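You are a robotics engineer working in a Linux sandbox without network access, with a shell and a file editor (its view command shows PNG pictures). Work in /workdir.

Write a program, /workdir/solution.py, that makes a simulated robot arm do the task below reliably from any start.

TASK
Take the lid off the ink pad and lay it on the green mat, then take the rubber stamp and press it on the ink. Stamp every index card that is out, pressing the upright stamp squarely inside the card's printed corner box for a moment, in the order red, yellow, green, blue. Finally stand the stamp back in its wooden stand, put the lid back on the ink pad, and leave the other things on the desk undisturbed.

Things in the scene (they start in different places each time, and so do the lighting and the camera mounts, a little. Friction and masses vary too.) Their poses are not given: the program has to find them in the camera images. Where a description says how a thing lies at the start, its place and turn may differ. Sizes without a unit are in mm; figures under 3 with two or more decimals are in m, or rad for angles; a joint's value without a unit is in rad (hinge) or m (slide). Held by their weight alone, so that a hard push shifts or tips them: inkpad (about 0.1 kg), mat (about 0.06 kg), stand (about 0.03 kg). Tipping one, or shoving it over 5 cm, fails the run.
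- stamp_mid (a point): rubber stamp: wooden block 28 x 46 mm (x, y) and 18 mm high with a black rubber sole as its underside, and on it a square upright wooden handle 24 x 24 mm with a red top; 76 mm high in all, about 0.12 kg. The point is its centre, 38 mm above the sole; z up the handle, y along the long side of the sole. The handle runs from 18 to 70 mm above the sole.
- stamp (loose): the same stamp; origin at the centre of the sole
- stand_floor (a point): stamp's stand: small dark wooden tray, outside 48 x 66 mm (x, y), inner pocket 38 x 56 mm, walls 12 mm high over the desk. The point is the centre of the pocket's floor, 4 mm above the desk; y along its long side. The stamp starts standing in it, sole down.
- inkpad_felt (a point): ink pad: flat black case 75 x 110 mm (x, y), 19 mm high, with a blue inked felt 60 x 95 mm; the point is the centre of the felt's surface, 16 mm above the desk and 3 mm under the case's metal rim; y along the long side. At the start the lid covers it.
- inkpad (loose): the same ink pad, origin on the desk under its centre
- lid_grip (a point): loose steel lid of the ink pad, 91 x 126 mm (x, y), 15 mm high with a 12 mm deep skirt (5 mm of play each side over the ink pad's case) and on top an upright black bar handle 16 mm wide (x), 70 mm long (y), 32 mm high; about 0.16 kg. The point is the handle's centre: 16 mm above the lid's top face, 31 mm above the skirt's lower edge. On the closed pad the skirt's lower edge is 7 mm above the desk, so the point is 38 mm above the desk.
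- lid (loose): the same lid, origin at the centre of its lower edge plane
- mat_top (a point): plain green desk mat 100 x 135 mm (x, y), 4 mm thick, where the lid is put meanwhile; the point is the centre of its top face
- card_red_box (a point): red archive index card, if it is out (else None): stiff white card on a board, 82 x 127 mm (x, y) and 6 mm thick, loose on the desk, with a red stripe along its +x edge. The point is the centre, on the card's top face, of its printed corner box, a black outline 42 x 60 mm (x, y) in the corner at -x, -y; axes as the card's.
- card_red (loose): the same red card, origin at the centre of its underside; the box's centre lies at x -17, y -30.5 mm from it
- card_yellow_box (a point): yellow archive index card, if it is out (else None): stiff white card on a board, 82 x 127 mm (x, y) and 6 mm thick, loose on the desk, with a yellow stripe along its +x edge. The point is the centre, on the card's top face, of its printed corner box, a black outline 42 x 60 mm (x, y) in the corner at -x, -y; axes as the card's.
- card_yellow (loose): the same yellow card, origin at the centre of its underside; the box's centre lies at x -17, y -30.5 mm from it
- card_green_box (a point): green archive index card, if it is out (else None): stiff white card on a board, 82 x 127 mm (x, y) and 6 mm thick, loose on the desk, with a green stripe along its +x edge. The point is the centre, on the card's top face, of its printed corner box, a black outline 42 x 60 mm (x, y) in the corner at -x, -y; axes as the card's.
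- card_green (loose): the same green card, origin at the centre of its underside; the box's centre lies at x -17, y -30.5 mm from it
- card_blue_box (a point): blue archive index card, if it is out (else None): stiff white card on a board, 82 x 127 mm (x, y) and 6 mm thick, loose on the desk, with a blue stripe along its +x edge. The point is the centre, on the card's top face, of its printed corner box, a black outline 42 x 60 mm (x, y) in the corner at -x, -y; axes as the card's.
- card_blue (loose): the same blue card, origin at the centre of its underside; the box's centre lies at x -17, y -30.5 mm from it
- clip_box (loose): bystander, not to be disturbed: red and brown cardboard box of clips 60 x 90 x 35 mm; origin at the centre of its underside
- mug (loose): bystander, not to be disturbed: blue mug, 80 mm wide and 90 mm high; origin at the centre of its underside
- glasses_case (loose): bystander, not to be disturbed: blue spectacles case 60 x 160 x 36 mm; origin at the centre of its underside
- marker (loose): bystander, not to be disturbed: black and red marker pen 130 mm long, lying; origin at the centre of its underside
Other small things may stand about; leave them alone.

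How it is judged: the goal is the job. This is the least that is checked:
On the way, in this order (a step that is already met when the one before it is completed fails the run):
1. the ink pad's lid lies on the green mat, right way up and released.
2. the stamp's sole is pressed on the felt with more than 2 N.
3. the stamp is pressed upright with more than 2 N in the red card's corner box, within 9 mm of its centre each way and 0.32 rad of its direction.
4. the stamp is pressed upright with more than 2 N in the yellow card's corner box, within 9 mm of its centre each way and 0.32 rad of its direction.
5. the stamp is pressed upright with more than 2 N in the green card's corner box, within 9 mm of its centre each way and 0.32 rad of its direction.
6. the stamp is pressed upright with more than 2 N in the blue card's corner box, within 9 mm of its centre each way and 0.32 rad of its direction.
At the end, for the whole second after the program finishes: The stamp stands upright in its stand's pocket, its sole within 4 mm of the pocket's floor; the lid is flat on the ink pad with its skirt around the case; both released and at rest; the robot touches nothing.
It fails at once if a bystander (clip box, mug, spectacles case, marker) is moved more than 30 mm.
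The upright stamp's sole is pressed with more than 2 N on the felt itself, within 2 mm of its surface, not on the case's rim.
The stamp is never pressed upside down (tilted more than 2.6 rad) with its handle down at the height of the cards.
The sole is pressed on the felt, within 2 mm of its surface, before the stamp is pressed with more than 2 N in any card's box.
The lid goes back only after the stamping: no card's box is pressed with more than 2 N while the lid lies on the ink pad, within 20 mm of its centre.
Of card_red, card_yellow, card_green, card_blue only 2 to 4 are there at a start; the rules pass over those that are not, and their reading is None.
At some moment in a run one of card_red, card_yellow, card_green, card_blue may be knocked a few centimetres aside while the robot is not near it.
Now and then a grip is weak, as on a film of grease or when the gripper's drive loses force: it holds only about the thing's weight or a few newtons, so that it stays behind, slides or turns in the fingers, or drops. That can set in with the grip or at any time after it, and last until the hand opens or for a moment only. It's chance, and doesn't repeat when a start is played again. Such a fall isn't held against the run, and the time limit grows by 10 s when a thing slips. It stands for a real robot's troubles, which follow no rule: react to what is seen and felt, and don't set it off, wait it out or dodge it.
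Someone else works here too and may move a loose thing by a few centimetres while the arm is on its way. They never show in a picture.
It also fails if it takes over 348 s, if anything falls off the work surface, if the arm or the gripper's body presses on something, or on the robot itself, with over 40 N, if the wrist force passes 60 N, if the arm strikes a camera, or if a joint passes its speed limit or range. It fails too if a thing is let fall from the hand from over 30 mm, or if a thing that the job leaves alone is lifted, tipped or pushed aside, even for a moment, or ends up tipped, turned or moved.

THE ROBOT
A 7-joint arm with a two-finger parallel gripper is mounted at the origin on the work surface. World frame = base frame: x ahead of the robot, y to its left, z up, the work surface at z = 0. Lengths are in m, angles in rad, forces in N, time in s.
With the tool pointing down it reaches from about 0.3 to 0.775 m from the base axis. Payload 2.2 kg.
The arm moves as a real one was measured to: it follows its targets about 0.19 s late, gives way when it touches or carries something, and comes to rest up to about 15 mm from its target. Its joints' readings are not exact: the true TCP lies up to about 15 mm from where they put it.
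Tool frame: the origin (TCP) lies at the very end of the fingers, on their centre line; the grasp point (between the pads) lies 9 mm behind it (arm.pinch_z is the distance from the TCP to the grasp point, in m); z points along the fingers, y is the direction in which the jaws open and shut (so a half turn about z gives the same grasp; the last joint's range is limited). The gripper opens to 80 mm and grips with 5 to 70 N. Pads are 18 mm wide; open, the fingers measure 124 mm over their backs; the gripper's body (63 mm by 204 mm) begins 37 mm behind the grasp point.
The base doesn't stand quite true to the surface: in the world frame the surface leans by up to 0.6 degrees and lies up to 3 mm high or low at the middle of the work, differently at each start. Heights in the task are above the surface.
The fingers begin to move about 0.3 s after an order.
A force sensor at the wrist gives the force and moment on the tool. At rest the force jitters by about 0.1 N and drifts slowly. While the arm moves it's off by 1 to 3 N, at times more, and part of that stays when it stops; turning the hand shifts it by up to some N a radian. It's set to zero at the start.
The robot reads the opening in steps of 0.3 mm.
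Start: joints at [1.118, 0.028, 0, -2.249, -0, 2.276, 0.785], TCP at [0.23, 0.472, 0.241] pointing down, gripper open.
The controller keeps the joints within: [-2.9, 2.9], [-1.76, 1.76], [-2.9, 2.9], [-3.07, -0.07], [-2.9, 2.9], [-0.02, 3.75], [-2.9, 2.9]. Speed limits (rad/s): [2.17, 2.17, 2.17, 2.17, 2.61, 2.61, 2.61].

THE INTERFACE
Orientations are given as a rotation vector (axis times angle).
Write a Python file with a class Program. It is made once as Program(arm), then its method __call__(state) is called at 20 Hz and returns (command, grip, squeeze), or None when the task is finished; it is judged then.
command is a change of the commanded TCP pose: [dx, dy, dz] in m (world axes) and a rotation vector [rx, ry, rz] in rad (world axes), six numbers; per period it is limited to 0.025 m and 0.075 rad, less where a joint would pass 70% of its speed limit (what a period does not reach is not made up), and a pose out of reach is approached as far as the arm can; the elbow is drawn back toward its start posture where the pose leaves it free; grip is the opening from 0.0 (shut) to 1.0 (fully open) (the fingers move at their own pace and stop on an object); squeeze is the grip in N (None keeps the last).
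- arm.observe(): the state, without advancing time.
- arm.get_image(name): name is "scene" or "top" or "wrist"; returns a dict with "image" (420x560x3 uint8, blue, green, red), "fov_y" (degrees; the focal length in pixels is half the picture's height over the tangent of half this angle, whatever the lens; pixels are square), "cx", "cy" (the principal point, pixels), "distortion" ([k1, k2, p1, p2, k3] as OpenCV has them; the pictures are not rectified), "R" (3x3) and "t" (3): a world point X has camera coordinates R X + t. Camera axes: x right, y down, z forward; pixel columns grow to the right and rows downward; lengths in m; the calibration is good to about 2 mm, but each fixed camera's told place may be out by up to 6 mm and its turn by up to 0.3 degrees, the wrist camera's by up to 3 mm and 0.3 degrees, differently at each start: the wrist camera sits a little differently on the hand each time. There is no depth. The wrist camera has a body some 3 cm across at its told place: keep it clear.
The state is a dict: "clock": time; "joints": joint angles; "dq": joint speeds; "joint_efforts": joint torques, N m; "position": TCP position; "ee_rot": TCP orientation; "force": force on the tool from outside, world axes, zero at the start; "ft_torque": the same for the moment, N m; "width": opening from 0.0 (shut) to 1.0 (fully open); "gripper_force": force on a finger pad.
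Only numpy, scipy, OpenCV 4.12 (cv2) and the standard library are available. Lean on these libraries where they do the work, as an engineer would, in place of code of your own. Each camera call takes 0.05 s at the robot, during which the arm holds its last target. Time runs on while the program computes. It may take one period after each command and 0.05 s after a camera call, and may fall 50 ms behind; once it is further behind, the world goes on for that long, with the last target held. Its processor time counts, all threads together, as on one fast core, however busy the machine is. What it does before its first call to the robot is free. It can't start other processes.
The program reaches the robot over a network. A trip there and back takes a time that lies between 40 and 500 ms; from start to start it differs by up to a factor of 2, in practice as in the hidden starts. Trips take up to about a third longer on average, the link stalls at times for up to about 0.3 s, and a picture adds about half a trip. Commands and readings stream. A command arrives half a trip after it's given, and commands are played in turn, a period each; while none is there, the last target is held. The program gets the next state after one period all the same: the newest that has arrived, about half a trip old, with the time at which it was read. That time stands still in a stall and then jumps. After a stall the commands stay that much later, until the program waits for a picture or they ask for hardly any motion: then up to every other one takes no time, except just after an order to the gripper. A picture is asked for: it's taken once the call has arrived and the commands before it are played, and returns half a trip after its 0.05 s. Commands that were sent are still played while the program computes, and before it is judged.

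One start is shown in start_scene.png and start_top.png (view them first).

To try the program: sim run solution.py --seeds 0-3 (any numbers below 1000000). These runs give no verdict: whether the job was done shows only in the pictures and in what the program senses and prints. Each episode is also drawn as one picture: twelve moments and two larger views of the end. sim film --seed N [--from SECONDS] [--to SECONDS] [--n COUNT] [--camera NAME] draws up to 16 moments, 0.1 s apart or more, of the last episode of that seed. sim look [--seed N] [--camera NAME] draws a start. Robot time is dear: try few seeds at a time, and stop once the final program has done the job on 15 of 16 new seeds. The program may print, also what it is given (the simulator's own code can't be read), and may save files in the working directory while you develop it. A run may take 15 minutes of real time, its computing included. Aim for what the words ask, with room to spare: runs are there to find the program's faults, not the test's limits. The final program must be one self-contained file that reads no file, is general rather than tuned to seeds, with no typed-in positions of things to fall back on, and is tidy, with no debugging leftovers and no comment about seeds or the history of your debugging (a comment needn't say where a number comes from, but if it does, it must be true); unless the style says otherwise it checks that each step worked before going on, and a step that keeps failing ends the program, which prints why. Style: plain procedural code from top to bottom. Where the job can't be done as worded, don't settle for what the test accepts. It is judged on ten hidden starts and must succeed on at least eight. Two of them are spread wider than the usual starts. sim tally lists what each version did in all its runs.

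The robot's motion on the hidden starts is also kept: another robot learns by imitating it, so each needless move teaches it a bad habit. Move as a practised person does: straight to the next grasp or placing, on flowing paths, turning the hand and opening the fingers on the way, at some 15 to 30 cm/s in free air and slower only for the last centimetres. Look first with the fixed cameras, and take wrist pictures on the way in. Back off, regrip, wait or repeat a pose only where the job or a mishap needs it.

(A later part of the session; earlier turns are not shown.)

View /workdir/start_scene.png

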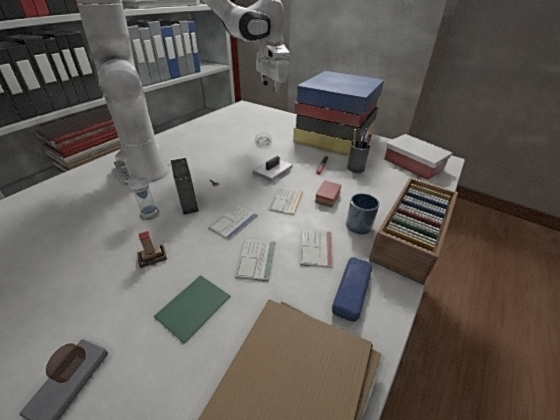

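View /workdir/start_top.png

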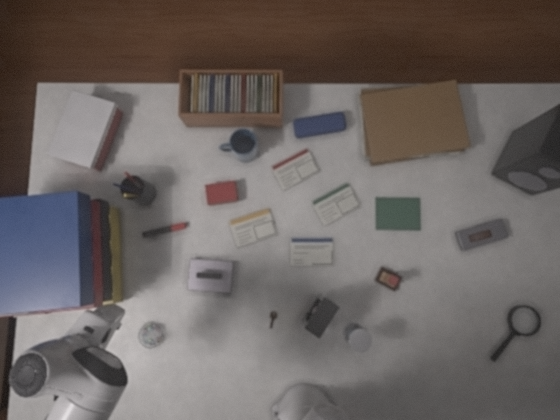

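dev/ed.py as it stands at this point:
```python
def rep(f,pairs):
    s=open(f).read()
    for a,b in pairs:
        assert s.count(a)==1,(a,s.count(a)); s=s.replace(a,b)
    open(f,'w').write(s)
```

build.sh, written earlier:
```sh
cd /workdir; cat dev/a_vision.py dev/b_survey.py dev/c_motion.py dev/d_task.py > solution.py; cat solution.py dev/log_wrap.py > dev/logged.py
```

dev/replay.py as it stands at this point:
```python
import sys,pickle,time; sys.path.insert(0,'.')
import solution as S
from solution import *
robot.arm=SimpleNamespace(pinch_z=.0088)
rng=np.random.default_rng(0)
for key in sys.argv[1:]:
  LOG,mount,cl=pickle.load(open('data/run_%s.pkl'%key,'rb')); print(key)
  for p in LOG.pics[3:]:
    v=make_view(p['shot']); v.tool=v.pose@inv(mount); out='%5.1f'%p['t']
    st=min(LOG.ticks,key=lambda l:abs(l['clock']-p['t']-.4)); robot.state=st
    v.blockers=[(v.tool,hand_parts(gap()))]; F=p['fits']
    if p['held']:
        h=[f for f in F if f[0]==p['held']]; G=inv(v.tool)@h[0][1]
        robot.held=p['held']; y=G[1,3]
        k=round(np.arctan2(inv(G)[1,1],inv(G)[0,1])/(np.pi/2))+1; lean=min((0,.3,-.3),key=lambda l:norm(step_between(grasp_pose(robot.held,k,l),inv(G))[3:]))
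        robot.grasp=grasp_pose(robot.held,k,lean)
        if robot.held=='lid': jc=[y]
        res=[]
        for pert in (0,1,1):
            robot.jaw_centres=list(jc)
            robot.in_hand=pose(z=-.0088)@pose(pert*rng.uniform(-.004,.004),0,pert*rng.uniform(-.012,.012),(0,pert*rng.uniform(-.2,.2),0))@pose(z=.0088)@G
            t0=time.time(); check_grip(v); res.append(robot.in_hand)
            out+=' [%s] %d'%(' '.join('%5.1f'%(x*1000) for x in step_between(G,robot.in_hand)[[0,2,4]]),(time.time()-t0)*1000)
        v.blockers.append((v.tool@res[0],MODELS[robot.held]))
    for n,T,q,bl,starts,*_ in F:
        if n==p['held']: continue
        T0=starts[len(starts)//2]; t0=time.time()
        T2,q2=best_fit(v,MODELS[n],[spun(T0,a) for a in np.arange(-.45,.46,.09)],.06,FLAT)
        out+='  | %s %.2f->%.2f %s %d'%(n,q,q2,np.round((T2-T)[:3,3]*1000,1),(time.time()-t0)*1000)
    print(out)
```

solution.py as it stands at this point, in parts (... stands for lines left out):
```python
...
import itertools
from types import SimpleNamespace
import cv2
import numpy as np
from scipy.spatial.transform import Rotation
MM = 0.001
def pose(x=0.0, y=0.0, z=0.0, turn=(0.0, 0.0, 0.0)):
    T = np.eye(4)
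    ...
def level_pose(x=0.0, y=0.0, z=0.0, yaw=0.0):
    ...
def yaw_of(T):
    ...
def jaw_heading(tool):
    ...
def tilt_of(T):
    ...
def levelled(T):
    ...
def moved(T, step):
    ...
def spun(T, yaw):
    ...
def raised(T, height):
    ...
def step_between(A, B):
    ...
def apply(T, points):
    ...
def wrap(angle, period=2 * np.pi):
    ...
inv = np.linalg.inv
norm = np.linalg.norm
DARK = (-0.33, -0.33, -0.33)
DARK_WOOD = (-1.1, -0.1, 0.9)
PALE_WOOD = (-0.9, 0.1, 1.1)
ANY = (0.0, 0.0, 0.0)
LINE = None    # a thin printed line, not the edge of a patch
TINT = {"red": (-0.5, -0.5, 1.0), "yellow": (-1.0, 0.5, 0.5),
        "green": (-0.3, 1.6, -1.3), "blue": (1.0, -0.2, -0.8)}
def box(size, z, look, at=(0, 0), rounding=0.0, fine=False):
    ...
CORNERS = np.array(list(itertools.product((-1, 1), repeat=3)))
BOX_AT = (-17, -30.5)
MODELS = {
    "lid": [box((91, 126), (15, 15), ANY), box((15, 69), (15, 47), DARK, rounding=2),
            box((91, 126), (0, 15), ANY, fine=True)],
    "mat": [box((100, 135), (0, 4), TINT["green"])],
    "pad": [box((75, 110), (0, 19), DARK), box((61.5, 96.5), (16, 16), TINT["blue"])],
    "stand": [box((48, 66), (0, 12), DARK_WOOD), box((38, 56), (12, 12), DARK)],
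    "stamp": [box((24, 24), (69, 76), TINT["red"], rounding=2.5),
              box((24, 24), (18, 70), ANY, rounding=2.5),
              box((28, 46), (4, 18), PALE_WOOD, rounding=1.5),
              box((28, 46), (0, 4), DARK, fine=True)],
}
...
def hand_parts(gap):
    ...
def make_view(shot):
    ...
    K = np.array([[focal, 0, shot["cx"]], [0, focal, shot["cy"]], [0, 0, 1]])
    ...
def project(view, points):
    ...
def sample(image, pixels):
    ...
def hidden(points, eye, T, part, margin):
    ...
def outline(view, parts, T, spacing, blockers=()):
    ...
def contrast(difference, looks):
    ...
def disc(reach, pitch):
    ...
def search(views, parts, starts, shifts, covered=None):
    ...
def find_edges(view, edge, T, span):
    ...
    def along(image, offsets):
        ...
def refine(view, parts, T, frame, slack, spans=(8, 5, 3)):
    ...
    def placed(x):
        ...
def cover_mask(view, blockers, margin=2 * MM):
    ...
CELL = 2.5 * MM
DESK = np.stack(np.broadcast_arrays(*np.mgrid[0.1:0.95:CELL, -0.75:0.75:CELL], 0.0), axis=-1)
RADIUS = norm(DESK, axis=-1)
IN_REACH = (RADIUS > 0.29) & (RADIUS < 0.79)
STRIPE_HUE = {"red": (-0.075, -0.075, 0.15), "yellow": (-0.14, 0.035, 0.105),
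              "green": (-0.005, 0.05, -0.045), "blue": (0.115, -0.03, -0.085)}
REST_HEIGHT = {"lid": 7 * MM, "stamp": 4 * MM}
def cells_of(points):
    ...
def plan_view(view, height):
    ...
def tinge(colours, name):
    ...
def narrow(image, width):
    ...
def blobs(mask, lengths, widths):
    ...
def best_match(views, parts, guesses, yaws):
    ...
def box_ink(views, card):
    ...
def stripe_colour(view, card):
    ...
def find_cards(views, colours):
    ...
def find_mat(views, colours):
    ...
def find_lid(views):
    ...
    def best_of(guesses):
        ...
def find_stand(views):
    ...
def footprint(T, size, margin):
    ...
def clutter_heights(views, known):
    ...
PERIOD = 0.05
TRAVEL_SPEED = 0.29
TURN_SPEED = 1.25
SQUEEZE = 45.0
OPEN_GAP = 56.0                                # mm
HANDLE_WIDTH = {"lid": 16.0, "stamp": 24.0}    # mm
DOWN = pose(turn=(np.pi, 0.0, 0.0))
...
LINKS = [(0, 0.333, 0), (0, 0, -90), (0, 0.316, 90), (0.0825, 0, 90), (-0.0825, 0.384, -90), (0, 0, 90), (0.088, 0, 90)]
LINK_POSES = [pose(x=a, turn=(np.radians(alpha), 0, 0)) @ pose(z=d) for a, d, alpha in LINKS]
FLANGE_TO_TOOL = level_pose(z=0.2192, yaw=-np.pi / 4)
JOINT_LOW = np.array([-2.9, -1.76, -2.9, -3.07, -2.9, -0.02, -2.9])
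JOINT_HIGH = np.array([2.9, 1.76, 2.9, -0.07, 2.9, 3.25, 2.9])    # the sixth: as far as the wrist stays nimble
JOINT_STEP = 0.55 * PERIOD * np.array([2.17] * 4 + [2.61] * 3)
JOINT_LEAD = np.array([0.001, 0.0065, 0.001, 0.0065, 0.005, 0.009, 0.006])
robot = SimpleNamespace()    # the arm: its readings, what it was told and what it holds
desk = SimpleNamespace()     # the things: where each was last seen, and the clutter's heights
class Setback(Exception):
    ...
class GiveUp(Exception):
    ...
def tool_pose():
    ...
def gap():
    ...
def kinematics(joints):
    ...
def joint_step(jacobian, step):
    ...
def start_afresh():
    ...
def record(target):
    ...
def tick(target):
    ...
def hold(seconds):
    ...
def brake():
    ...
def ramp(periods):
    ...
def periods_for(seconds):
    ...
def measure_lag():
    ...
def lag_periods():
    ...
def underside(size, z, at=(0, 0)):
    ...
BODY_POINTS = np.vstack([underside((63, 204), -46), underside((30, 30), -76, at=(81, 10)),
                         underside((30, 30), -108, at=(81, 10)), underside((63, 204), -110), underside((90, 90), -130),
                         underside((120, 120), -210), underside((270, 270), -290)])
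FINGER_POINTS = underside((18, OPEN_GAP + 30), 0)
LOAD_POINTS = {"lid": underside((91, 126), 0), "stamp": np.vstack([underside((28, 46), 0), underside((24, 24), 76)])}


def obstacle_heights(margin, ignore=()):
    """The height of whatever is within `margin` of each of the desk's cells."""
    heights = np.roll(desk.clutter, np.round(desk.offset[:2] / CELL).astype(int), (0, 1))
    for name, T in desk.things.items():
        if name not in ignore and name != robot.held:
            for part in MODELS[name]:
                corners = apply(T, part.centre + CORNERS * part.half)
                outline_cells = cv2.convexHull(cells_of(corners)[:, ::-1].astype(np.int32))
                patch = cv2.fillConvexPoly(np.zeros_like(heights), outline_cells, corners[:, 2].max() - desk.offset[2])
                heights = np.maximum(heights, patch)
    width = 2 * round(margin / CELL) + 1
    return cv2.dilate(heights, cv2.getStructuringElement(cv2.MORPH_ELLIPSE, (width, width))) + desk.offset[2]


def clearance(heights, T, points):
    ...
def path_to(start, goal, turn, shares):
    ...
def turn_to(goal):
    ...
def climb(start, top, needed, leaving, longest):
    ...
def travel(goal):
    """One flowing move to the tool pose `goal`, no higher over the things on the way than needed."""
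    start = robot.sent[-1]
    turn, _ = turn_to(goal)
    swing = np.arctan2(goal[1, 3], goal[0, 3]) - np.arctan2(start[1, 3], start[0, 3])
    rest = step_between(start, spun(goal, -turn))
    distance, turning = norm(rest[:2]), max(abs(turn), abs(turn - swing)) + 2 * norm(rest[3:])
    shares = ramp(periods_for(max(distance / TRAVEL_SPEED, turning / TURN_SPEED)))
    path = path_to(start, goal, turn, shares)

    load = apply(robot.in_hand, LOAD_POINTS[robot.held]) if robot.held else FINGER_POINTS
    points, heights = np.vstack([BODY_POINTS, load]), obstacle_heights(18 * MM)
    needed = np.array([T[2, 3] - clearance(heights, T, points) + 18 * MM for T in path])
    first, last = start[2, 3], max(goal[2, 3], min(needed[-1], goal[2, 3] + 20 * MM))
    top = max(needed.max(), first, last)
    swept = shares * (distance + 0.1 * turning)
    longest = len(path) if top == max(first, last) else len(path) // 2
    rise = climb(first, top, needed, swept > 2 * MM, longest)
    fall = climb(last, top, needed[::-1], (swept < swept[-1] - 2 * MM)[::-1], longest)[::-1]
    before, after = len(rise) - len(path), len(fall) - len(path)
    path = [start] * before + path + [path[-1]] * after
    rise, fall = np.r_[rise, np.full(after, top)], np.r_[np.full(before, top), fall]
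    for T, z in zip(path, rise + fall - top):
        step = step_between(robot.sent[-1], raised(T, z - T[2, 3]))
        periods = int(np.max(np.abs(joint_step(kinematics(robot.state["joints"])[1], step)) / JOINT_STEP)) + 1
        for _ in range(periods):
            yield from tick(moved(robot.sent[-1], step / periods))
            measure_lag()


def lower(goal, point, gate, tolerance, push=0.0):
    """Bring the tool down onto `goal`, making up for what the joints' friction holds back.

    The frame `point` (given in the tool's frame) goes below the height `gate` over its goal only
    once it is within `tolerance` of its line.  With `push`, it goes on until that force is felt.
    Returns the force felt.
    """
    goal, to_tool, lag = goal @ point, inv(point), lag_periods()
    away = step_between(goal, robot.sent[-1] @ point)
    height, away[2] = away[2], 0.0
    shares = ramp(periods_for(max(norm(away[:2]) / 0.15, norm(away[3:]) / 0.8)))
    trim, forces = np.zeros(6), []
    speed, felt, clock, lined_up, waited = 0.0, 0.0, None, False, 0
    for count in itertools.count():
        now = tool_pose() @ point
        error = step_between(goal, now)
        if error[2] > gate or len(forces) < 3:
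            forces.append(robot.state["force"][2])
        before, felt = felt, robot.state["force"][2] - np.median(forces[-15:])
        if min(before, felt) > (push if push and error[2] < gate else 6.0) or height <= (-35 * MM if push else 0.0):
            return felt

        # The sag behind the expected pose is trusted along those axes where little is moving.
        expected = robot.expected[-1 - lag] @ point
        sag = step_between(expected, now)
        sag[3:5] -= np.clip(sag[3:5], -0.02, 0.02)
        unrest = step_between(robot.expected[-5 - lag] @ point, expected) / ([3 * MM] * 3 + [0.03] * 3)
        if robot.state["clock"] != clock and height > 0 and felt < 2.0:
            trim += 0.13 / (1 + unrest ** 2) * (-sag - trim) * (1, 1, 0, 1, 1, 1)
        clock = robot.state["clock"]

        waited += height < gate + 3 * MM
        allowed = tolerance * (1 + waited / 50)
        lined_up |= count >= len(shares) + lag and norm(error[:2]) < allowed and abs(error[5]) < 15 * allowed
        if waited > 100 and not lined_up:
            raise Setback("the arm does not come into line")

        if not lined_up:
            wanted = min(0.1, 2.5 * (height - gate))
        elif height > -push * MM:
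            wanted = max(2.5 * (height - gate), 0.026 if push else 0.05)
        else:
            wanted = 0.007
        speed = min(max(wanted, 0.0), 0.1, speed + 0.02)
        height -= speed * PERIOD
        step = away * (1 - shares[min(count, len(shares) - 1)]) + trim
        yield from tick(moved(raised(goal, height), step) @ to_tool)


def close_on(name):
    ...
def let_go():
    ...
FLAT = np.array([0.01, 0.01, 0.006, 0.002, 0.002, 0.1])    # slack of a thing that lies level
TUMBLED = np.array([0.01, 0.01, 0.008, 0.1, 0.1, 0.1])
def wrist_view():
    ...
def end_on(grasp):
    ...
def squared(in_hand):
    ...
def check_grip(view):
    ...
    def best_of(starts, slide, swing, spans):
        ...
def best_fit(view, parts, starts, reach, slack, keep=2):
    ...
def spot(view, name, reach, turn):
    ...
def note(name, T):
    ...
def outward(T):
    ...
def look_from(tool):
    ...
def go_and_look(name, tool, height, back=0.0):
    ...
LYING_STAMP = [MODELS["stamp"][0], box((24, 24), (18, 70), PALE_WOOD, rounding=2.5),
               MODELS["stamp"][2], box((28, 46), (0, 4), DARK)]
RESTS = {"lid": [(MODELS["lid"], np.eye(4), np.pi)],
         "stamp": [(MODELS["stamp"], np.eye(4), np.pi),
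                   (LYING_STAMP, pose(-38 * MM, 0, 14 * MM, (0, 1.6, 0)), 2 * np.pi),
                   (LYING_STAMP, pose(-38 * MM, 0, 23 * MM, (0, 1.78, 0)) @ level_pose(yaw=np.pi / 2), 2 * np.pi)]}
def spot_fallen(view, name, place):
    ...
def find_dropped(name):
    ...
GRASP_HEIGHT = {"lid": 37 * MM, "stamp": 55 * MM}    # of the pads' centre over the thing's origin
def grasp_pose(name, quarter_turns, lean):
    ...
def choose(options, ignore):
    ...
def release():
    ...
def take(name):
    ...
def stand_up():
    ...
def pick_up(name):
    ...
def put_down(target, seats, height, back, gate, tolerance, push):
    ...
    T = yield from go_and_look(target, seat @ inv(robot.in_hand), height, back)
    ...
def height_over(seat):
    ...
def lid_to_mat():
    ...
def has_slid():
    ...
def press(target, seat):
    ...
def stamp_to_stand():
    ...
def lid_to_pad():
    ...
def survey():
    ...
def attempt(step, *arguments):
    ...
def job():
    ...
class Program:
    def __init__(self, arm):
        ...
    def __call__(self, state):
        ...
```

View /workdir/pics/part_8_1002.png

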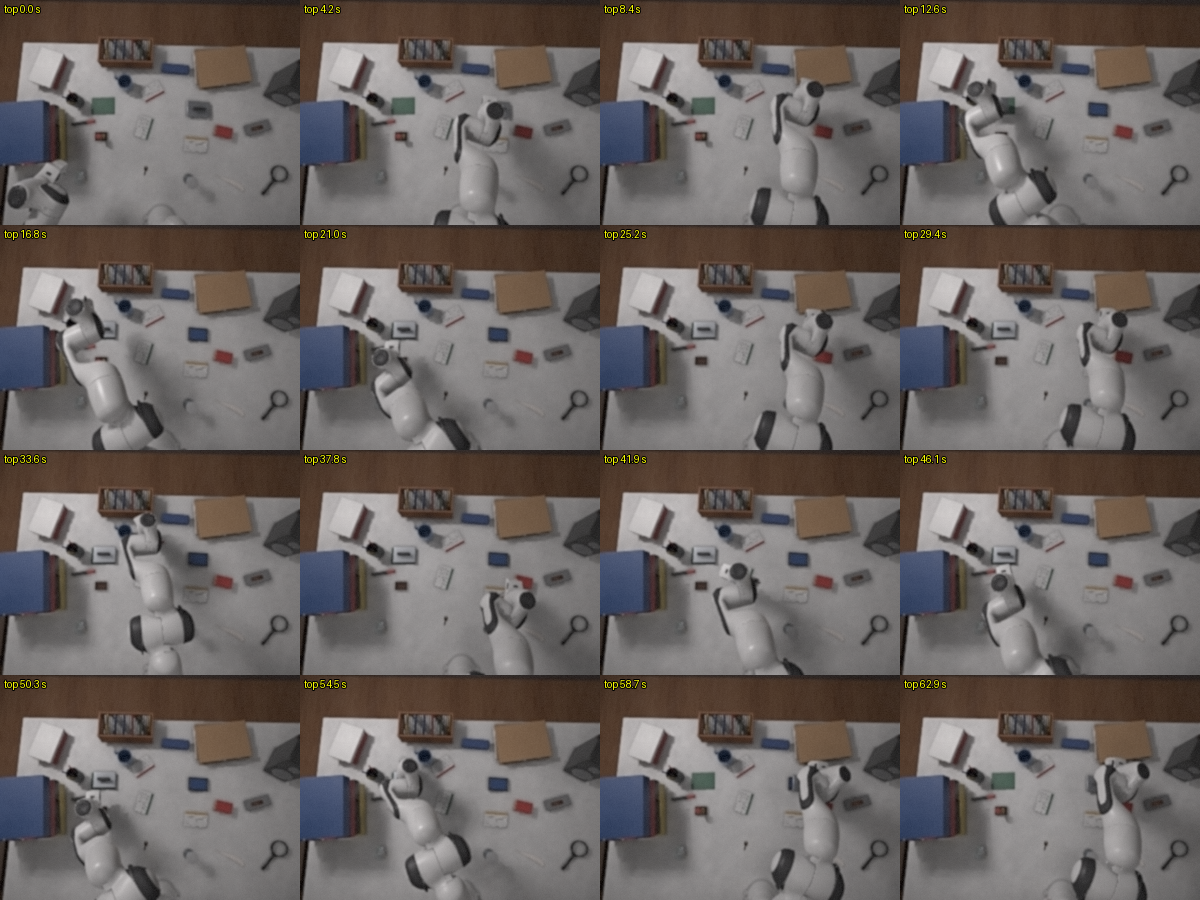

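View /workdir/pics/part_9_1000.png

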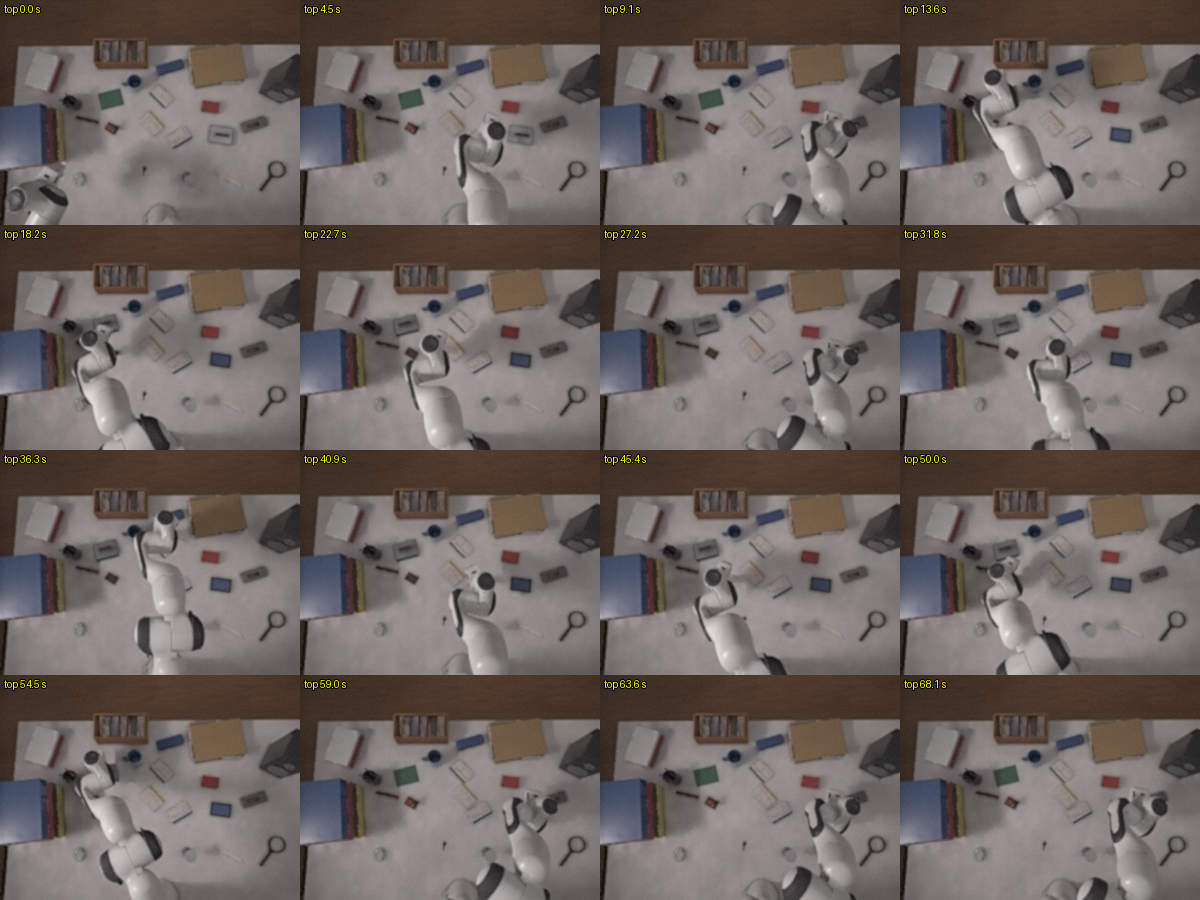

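```bash
cd /workdir && sim film --seed 1002 --camera top --from 45 --to 51 --n 2; sim film --seed 1002 --camera scene --from 45 --to 51 --n 2; python3 -c "
import cv2,glob,os
for f in sorted(glob.glob('pics/part_1*_1002.png'),key=os.path.getmtime): print(f,cv2.imread(f).shape)"
```

```text
picture: /workdir/pics/part_10_1002.png
picture: /workdir/pics/part_11_1002.png
pics/part_10_1002.png (450, 1200, 3)
pics/part_11_1002.png (450, 1200, 3)
```

```bash
cd /workdir && python3 -c "
import cv2,numpy as np
a=cv2.imread('pics/part_10_1002.png'); A,B=a[:,:600],a[:,600:]
c=lambda I:cv2.resize(I[125:215,215:345],None,fx=4,fy=4,interpolation=cv2.INTER_CUBIC)
cv2.imwrite('pics/a.png',np.vstack([np.hstack([c(A),c(B)]),np.hstack([c(cv2.absdiff(A,B))*3]*2)]))
g=lambda I,y0,y1,x0,x1:np.float32(cv2.cvtColor(I[y0:y1,x0:x1],6))
print('mug',cv2.phaseCorrelate(g(A,143,170,228,262),g(B,143,170,228,262)),'case',cv2.phaseCorrelate(g(A,120,155,315,390),g(B,120,155,315,390)))"
```

View /workdir/pics/a.png

```text
mug ((-0.3413441843411533, 0.21283119768823866), 0.9829129646589727) case ((0.5012709123246921, 0.04074118730457599), 1.0015988669572053)
```

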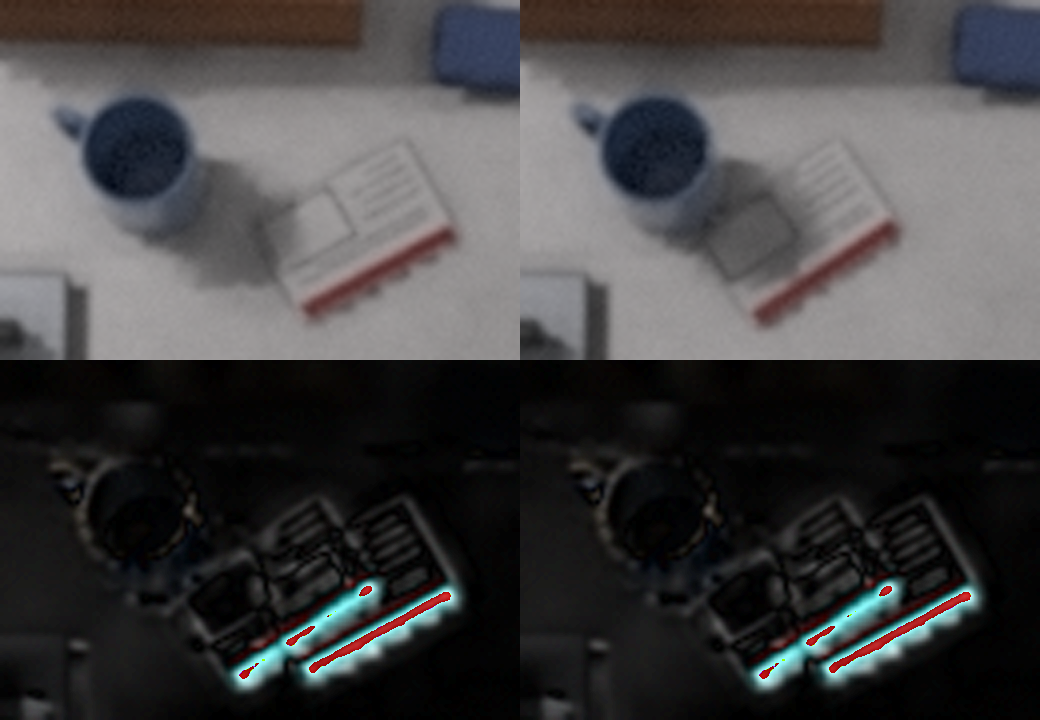

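```bash
cd /workdir && python3 - <<'E'
import sys; sys.path.insert(0,'dev')
from ed import rep
rep('dev/c_motion.py',[
("""def obstacle_heights(margin""",'''def lowest_points():
    """The underside of the load, or else of the fingers, in the tool's frame."""
    return apply(robot.in_hand, LOAD_POINTS[robot.held]) if robot.held else FINGER_POINTS


def obstacle_heights(margin'''),
("""    load = apply(robot.in_hand, LOAD_POINTS[robot.held]) if robot.held else FINGER_POINTS
    points, heights = np.vstack([BODY_POINTS, load]), obstacle_heights(18 * MM)
""","""    points, heights = np.vstack([BODY_POINTS, lowest_points()]), obstacle_heights(18 * MM)
"""),
("goal[2, 3] + 20 * MM))","goal[2, 3] + 50 * MM))"),
("    trim, forces = np.zeros(6), []\n","    trim, forces, heights = np.zeros(6), [], obstacle_heights(6 * MM)\n"),
("""        speed = min(max(wanted""","""        if robot.held and count < len(shares):    # a tall neighbour may still be under the load
            wanted = min(wanted, 5 * (clearance(heights, robot.sent[-1], lowest_points()) - 8 * MM))
        speed = min(max(wanted"""),
])
E
sh dev/build.sh; python3 -c "import solution"; awk 'length>120' solution.py; sim run solution.py --seeds 1004-1007 | tee out_a.txt
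```

```text
seed 1004: ran (66.01 s, 1.99 s of it while the program computed)
  peaks (forces smoothed over 0.04 s; joint_speed as a share of its limit): {'wrist_N': 9.32, 'joint_speed': 0.46}; upsets: ['mat was moved 32 mm at 8.3 s', 'card_blue knocked at 9.4 s']
  printed:
    64.6 s: done, stamped red, yellow, green, blue
seed 1005: ran (57.69 s, 1.63 s of it while the program computed)
  peaks (forces smoothed over 0.04 s; joint_speed as a share of its limit): {'wrist_N': 7.8, 'joint_speed': 0.46}
  printed:
    56.3 s: done, stamped red, green, blue
seed 1006: ran (64.0 s, 2.22 s of it while the program computed)
  peaks (forces smoothed over 0.04 s; joint_speed as a share of its limit): {'wrist_N': 13.63, 'joint_speed': 0.47}; upsets: ['mat was moved 27 mm at 2.4 s', 'card_yellow knocked at 41.1 s']
  printed:
    62.6 s: done, stamped red, yellow, green, blue
seed 1007: ran (70.29 s, 2.55 s of it while the program computed)
  peaks (forces smoothed over 0.04 s; joint_speed as a share of its limit): {'wrist_N': 8.2, 'joint_speed': 0.48}; upsets: ['mat was moved 19 mm at 8.2 s', 'card_red knocked at 23.3 s']
  printed:
    68.9 s: done, stamped red, yellow, green, blue
seed 1004 drawn, picture: /workdir/pics/film_168_1004.png
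seed 1005 drawn, picture: /workdir/pics/film_168_1005.png
seed 1006 drawn, picture: /workdir/pics/film_168_1006.png
seed 1007 drawn, picture: /workdir/pics/film_168_1007.png
4 run
```

View /workdir/pics/film_168_1004.png

View /workdir/pics/film_168_1005.png

View /workdir/pics/film_168_1006.png

View /workdir/pics/film_168_1007.png

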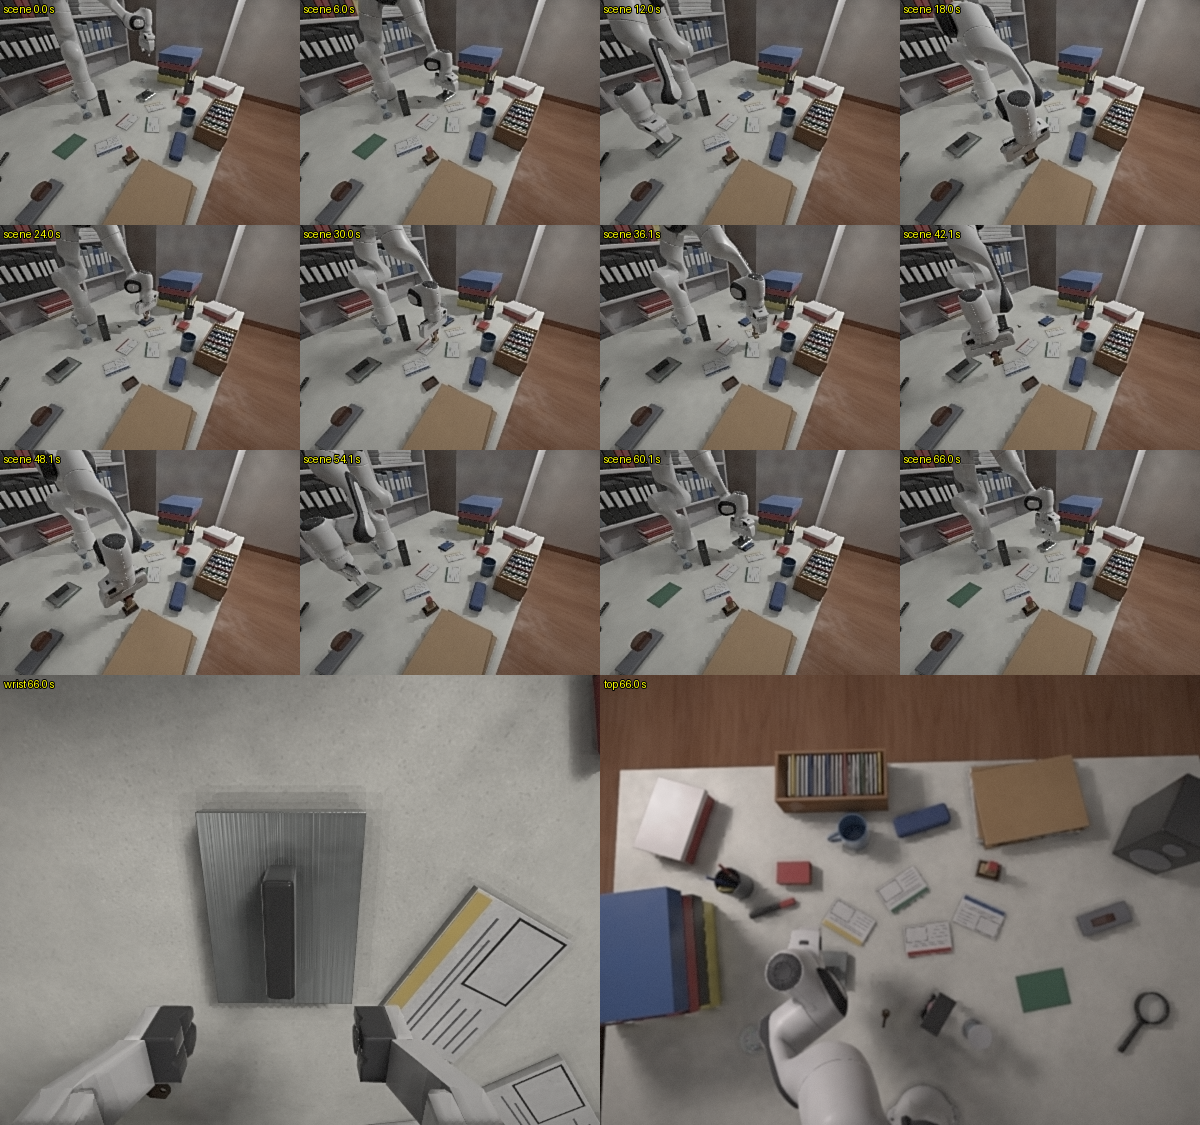

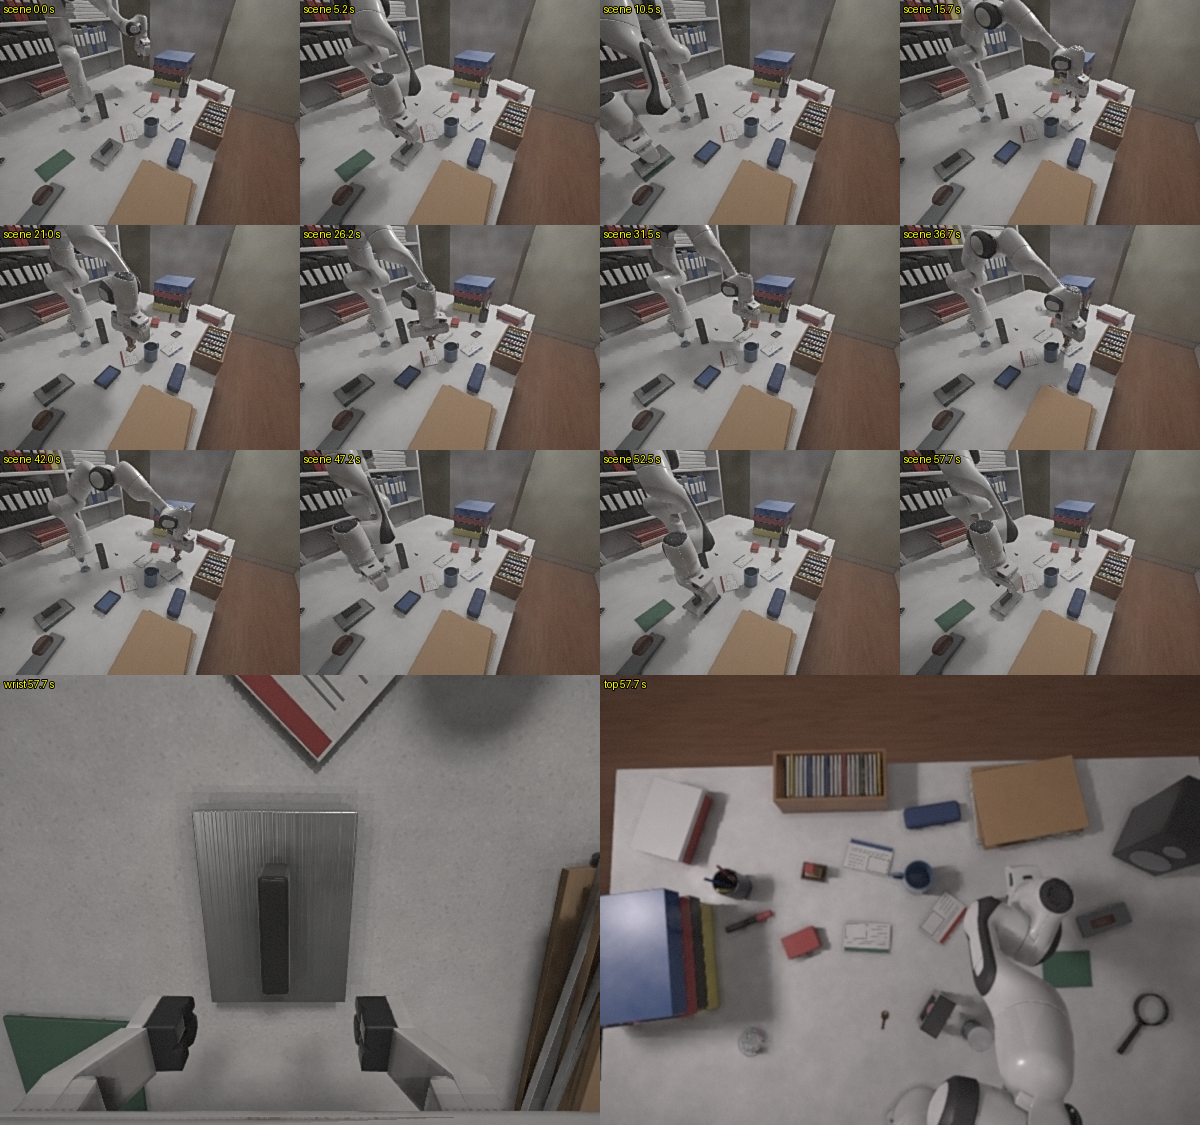

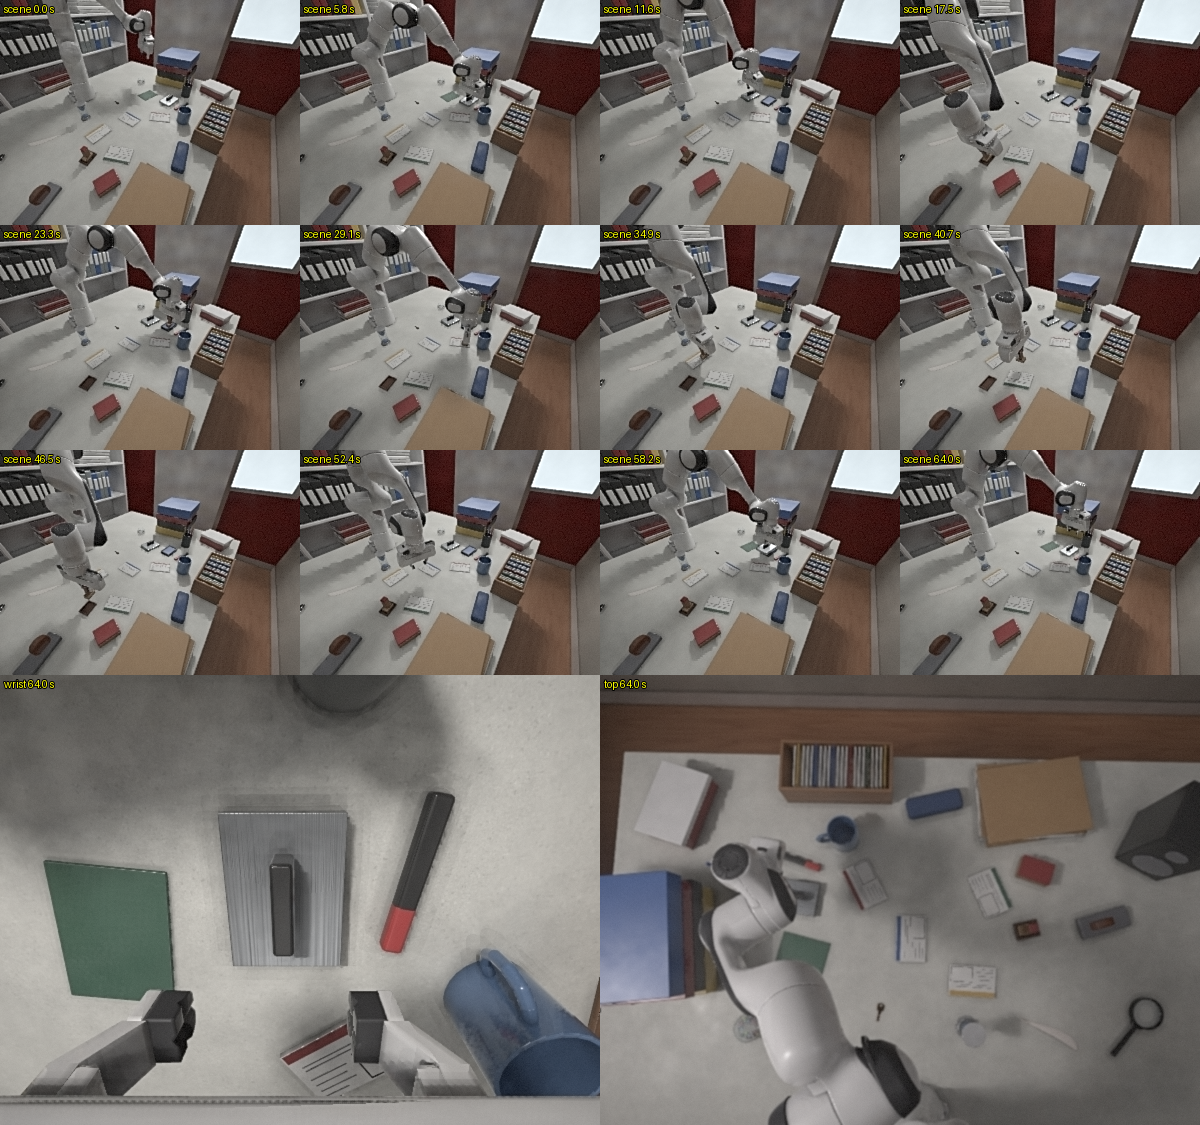

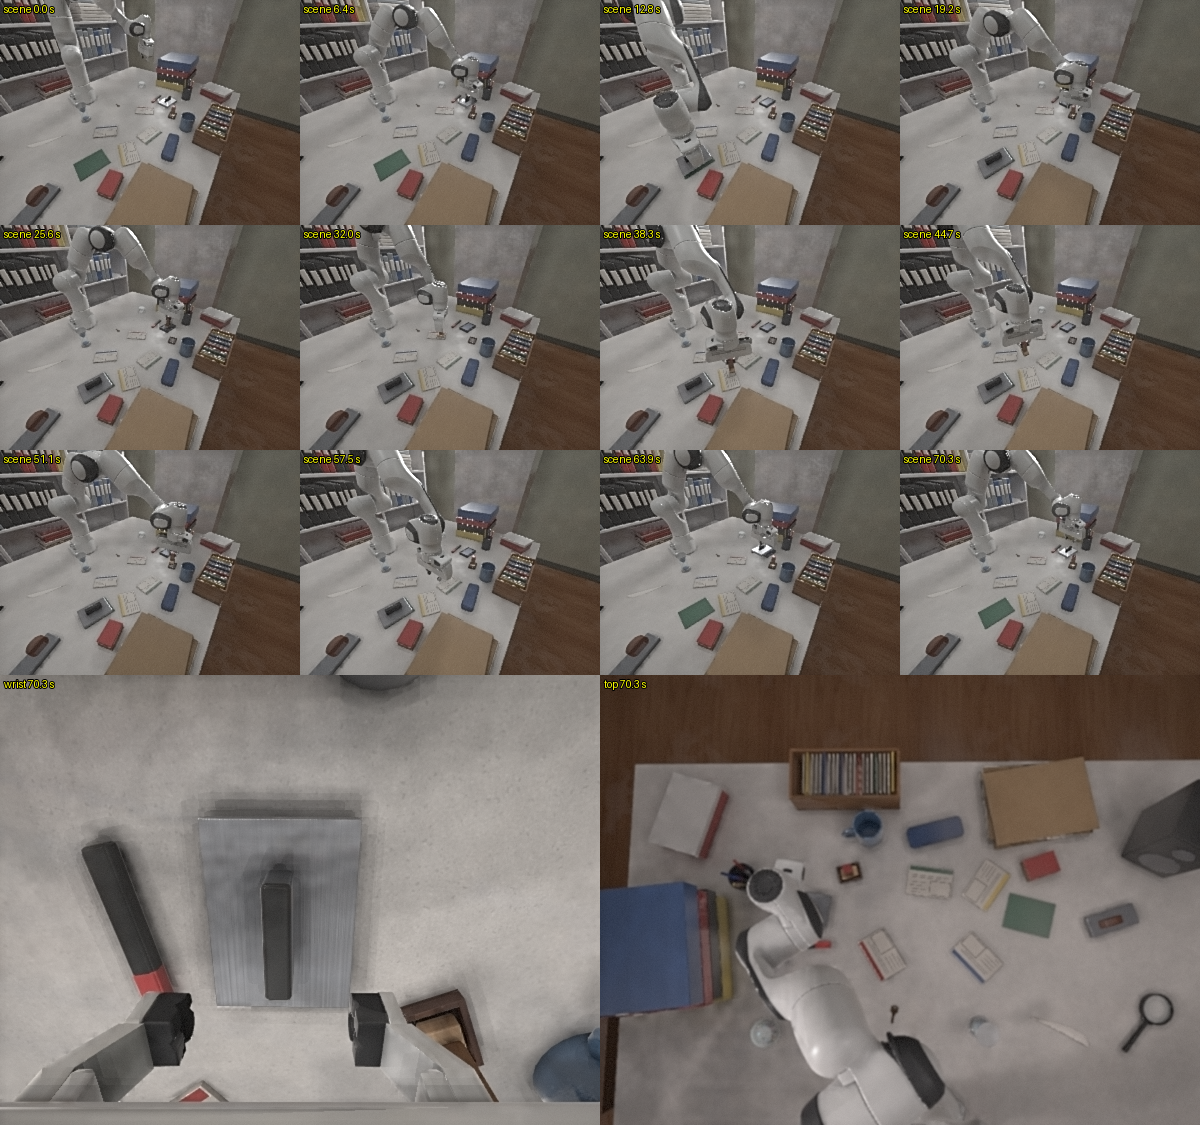

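```bash
cd /workdir && sim run solution.py --seeds 1008-1011 | tee out_b.txt; sim tally | tail -1
```

```text
seed 1008: ran (60.83 s, 2.17 s of it while the program computed)
  peaks (forces smoothed over 0.04 s; joint_speed as a share of its limit): {'wrist_N': 9.19, 'joint_speed': 0.52}; upsets: ['mat was moved 19 mm at 8.6 s', 'card_blue knocked at 17.5 s']
  printed:
    59.4 s: done, stamped green, blue
seed 1009: ran (81.03 s, 3.03 s of it while the program computed)
  peaks (forces smoothed over 0.04 s; joint_speed as a share of its limit): {'wrist_N': 8.31, 'joint_speed': 0.39}; upsets: ['card_red knocked at 7.9 s', 'mat was moved 32 mm at 8.8 s']
  printed:
    50.7 s: the lid slipped out of the fingers
    61.1 s: the lid rests on the ink pad's rim
    66.9 s: the lid rests on the ink pad's rim
    71.1 s: the lid rests on the ink pad's rim
    75.4 s: the lid rests on the ink pad's rim
    79.5 s: the lid rests on the ink pad's rim
    79.5 s: giving up: the same step has failed six times
seed 1010: ran (66.71 s, 2.6 s of it while the program computed)
  peaks (forces smoothed over 0.04 s; joint_speed as a share of its limit): {'wrist_N': 10.07, 'joint_speed': 0.48}; upsets: ['card_blue knocked at 31.3 s']
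  printed:
    65.3 s: done, stamped red, yellow, green, blue
seed 1011: ran (60.68 s, 2.36 s of it while the program computed)
  peaks (forces smoothed over 0.04 s; joint_speed as a share of its limit): {'wrist_N': 7.88, 'joint_speed': 0.5}; upsets: ['card_red knocked at 8.5 s', 'mat was moved 32 mm at 13.9 s']
  printed:
    7.2 s: the lid slipped out of the fingers
    59.3 s: done, stamped red, blue
seed 1008 drawn, picture: /workdir/pics/film_172_1008.png
seed 1009 drawn, picture: /workdir/pics/film_172_1009.png
seed 1010 drawn, picture: /workdir/pics/film_172_1010.png
seed 1011 drawn, picture: /workdir/pics/film_172_1011.png
4 run
version 15, solution.py as it stands: 8 runs, on seeds 1004-1011; peak wrist force 14 N, highest fall 0 mm, largest shift of a thing to be left alone 0 mm
```

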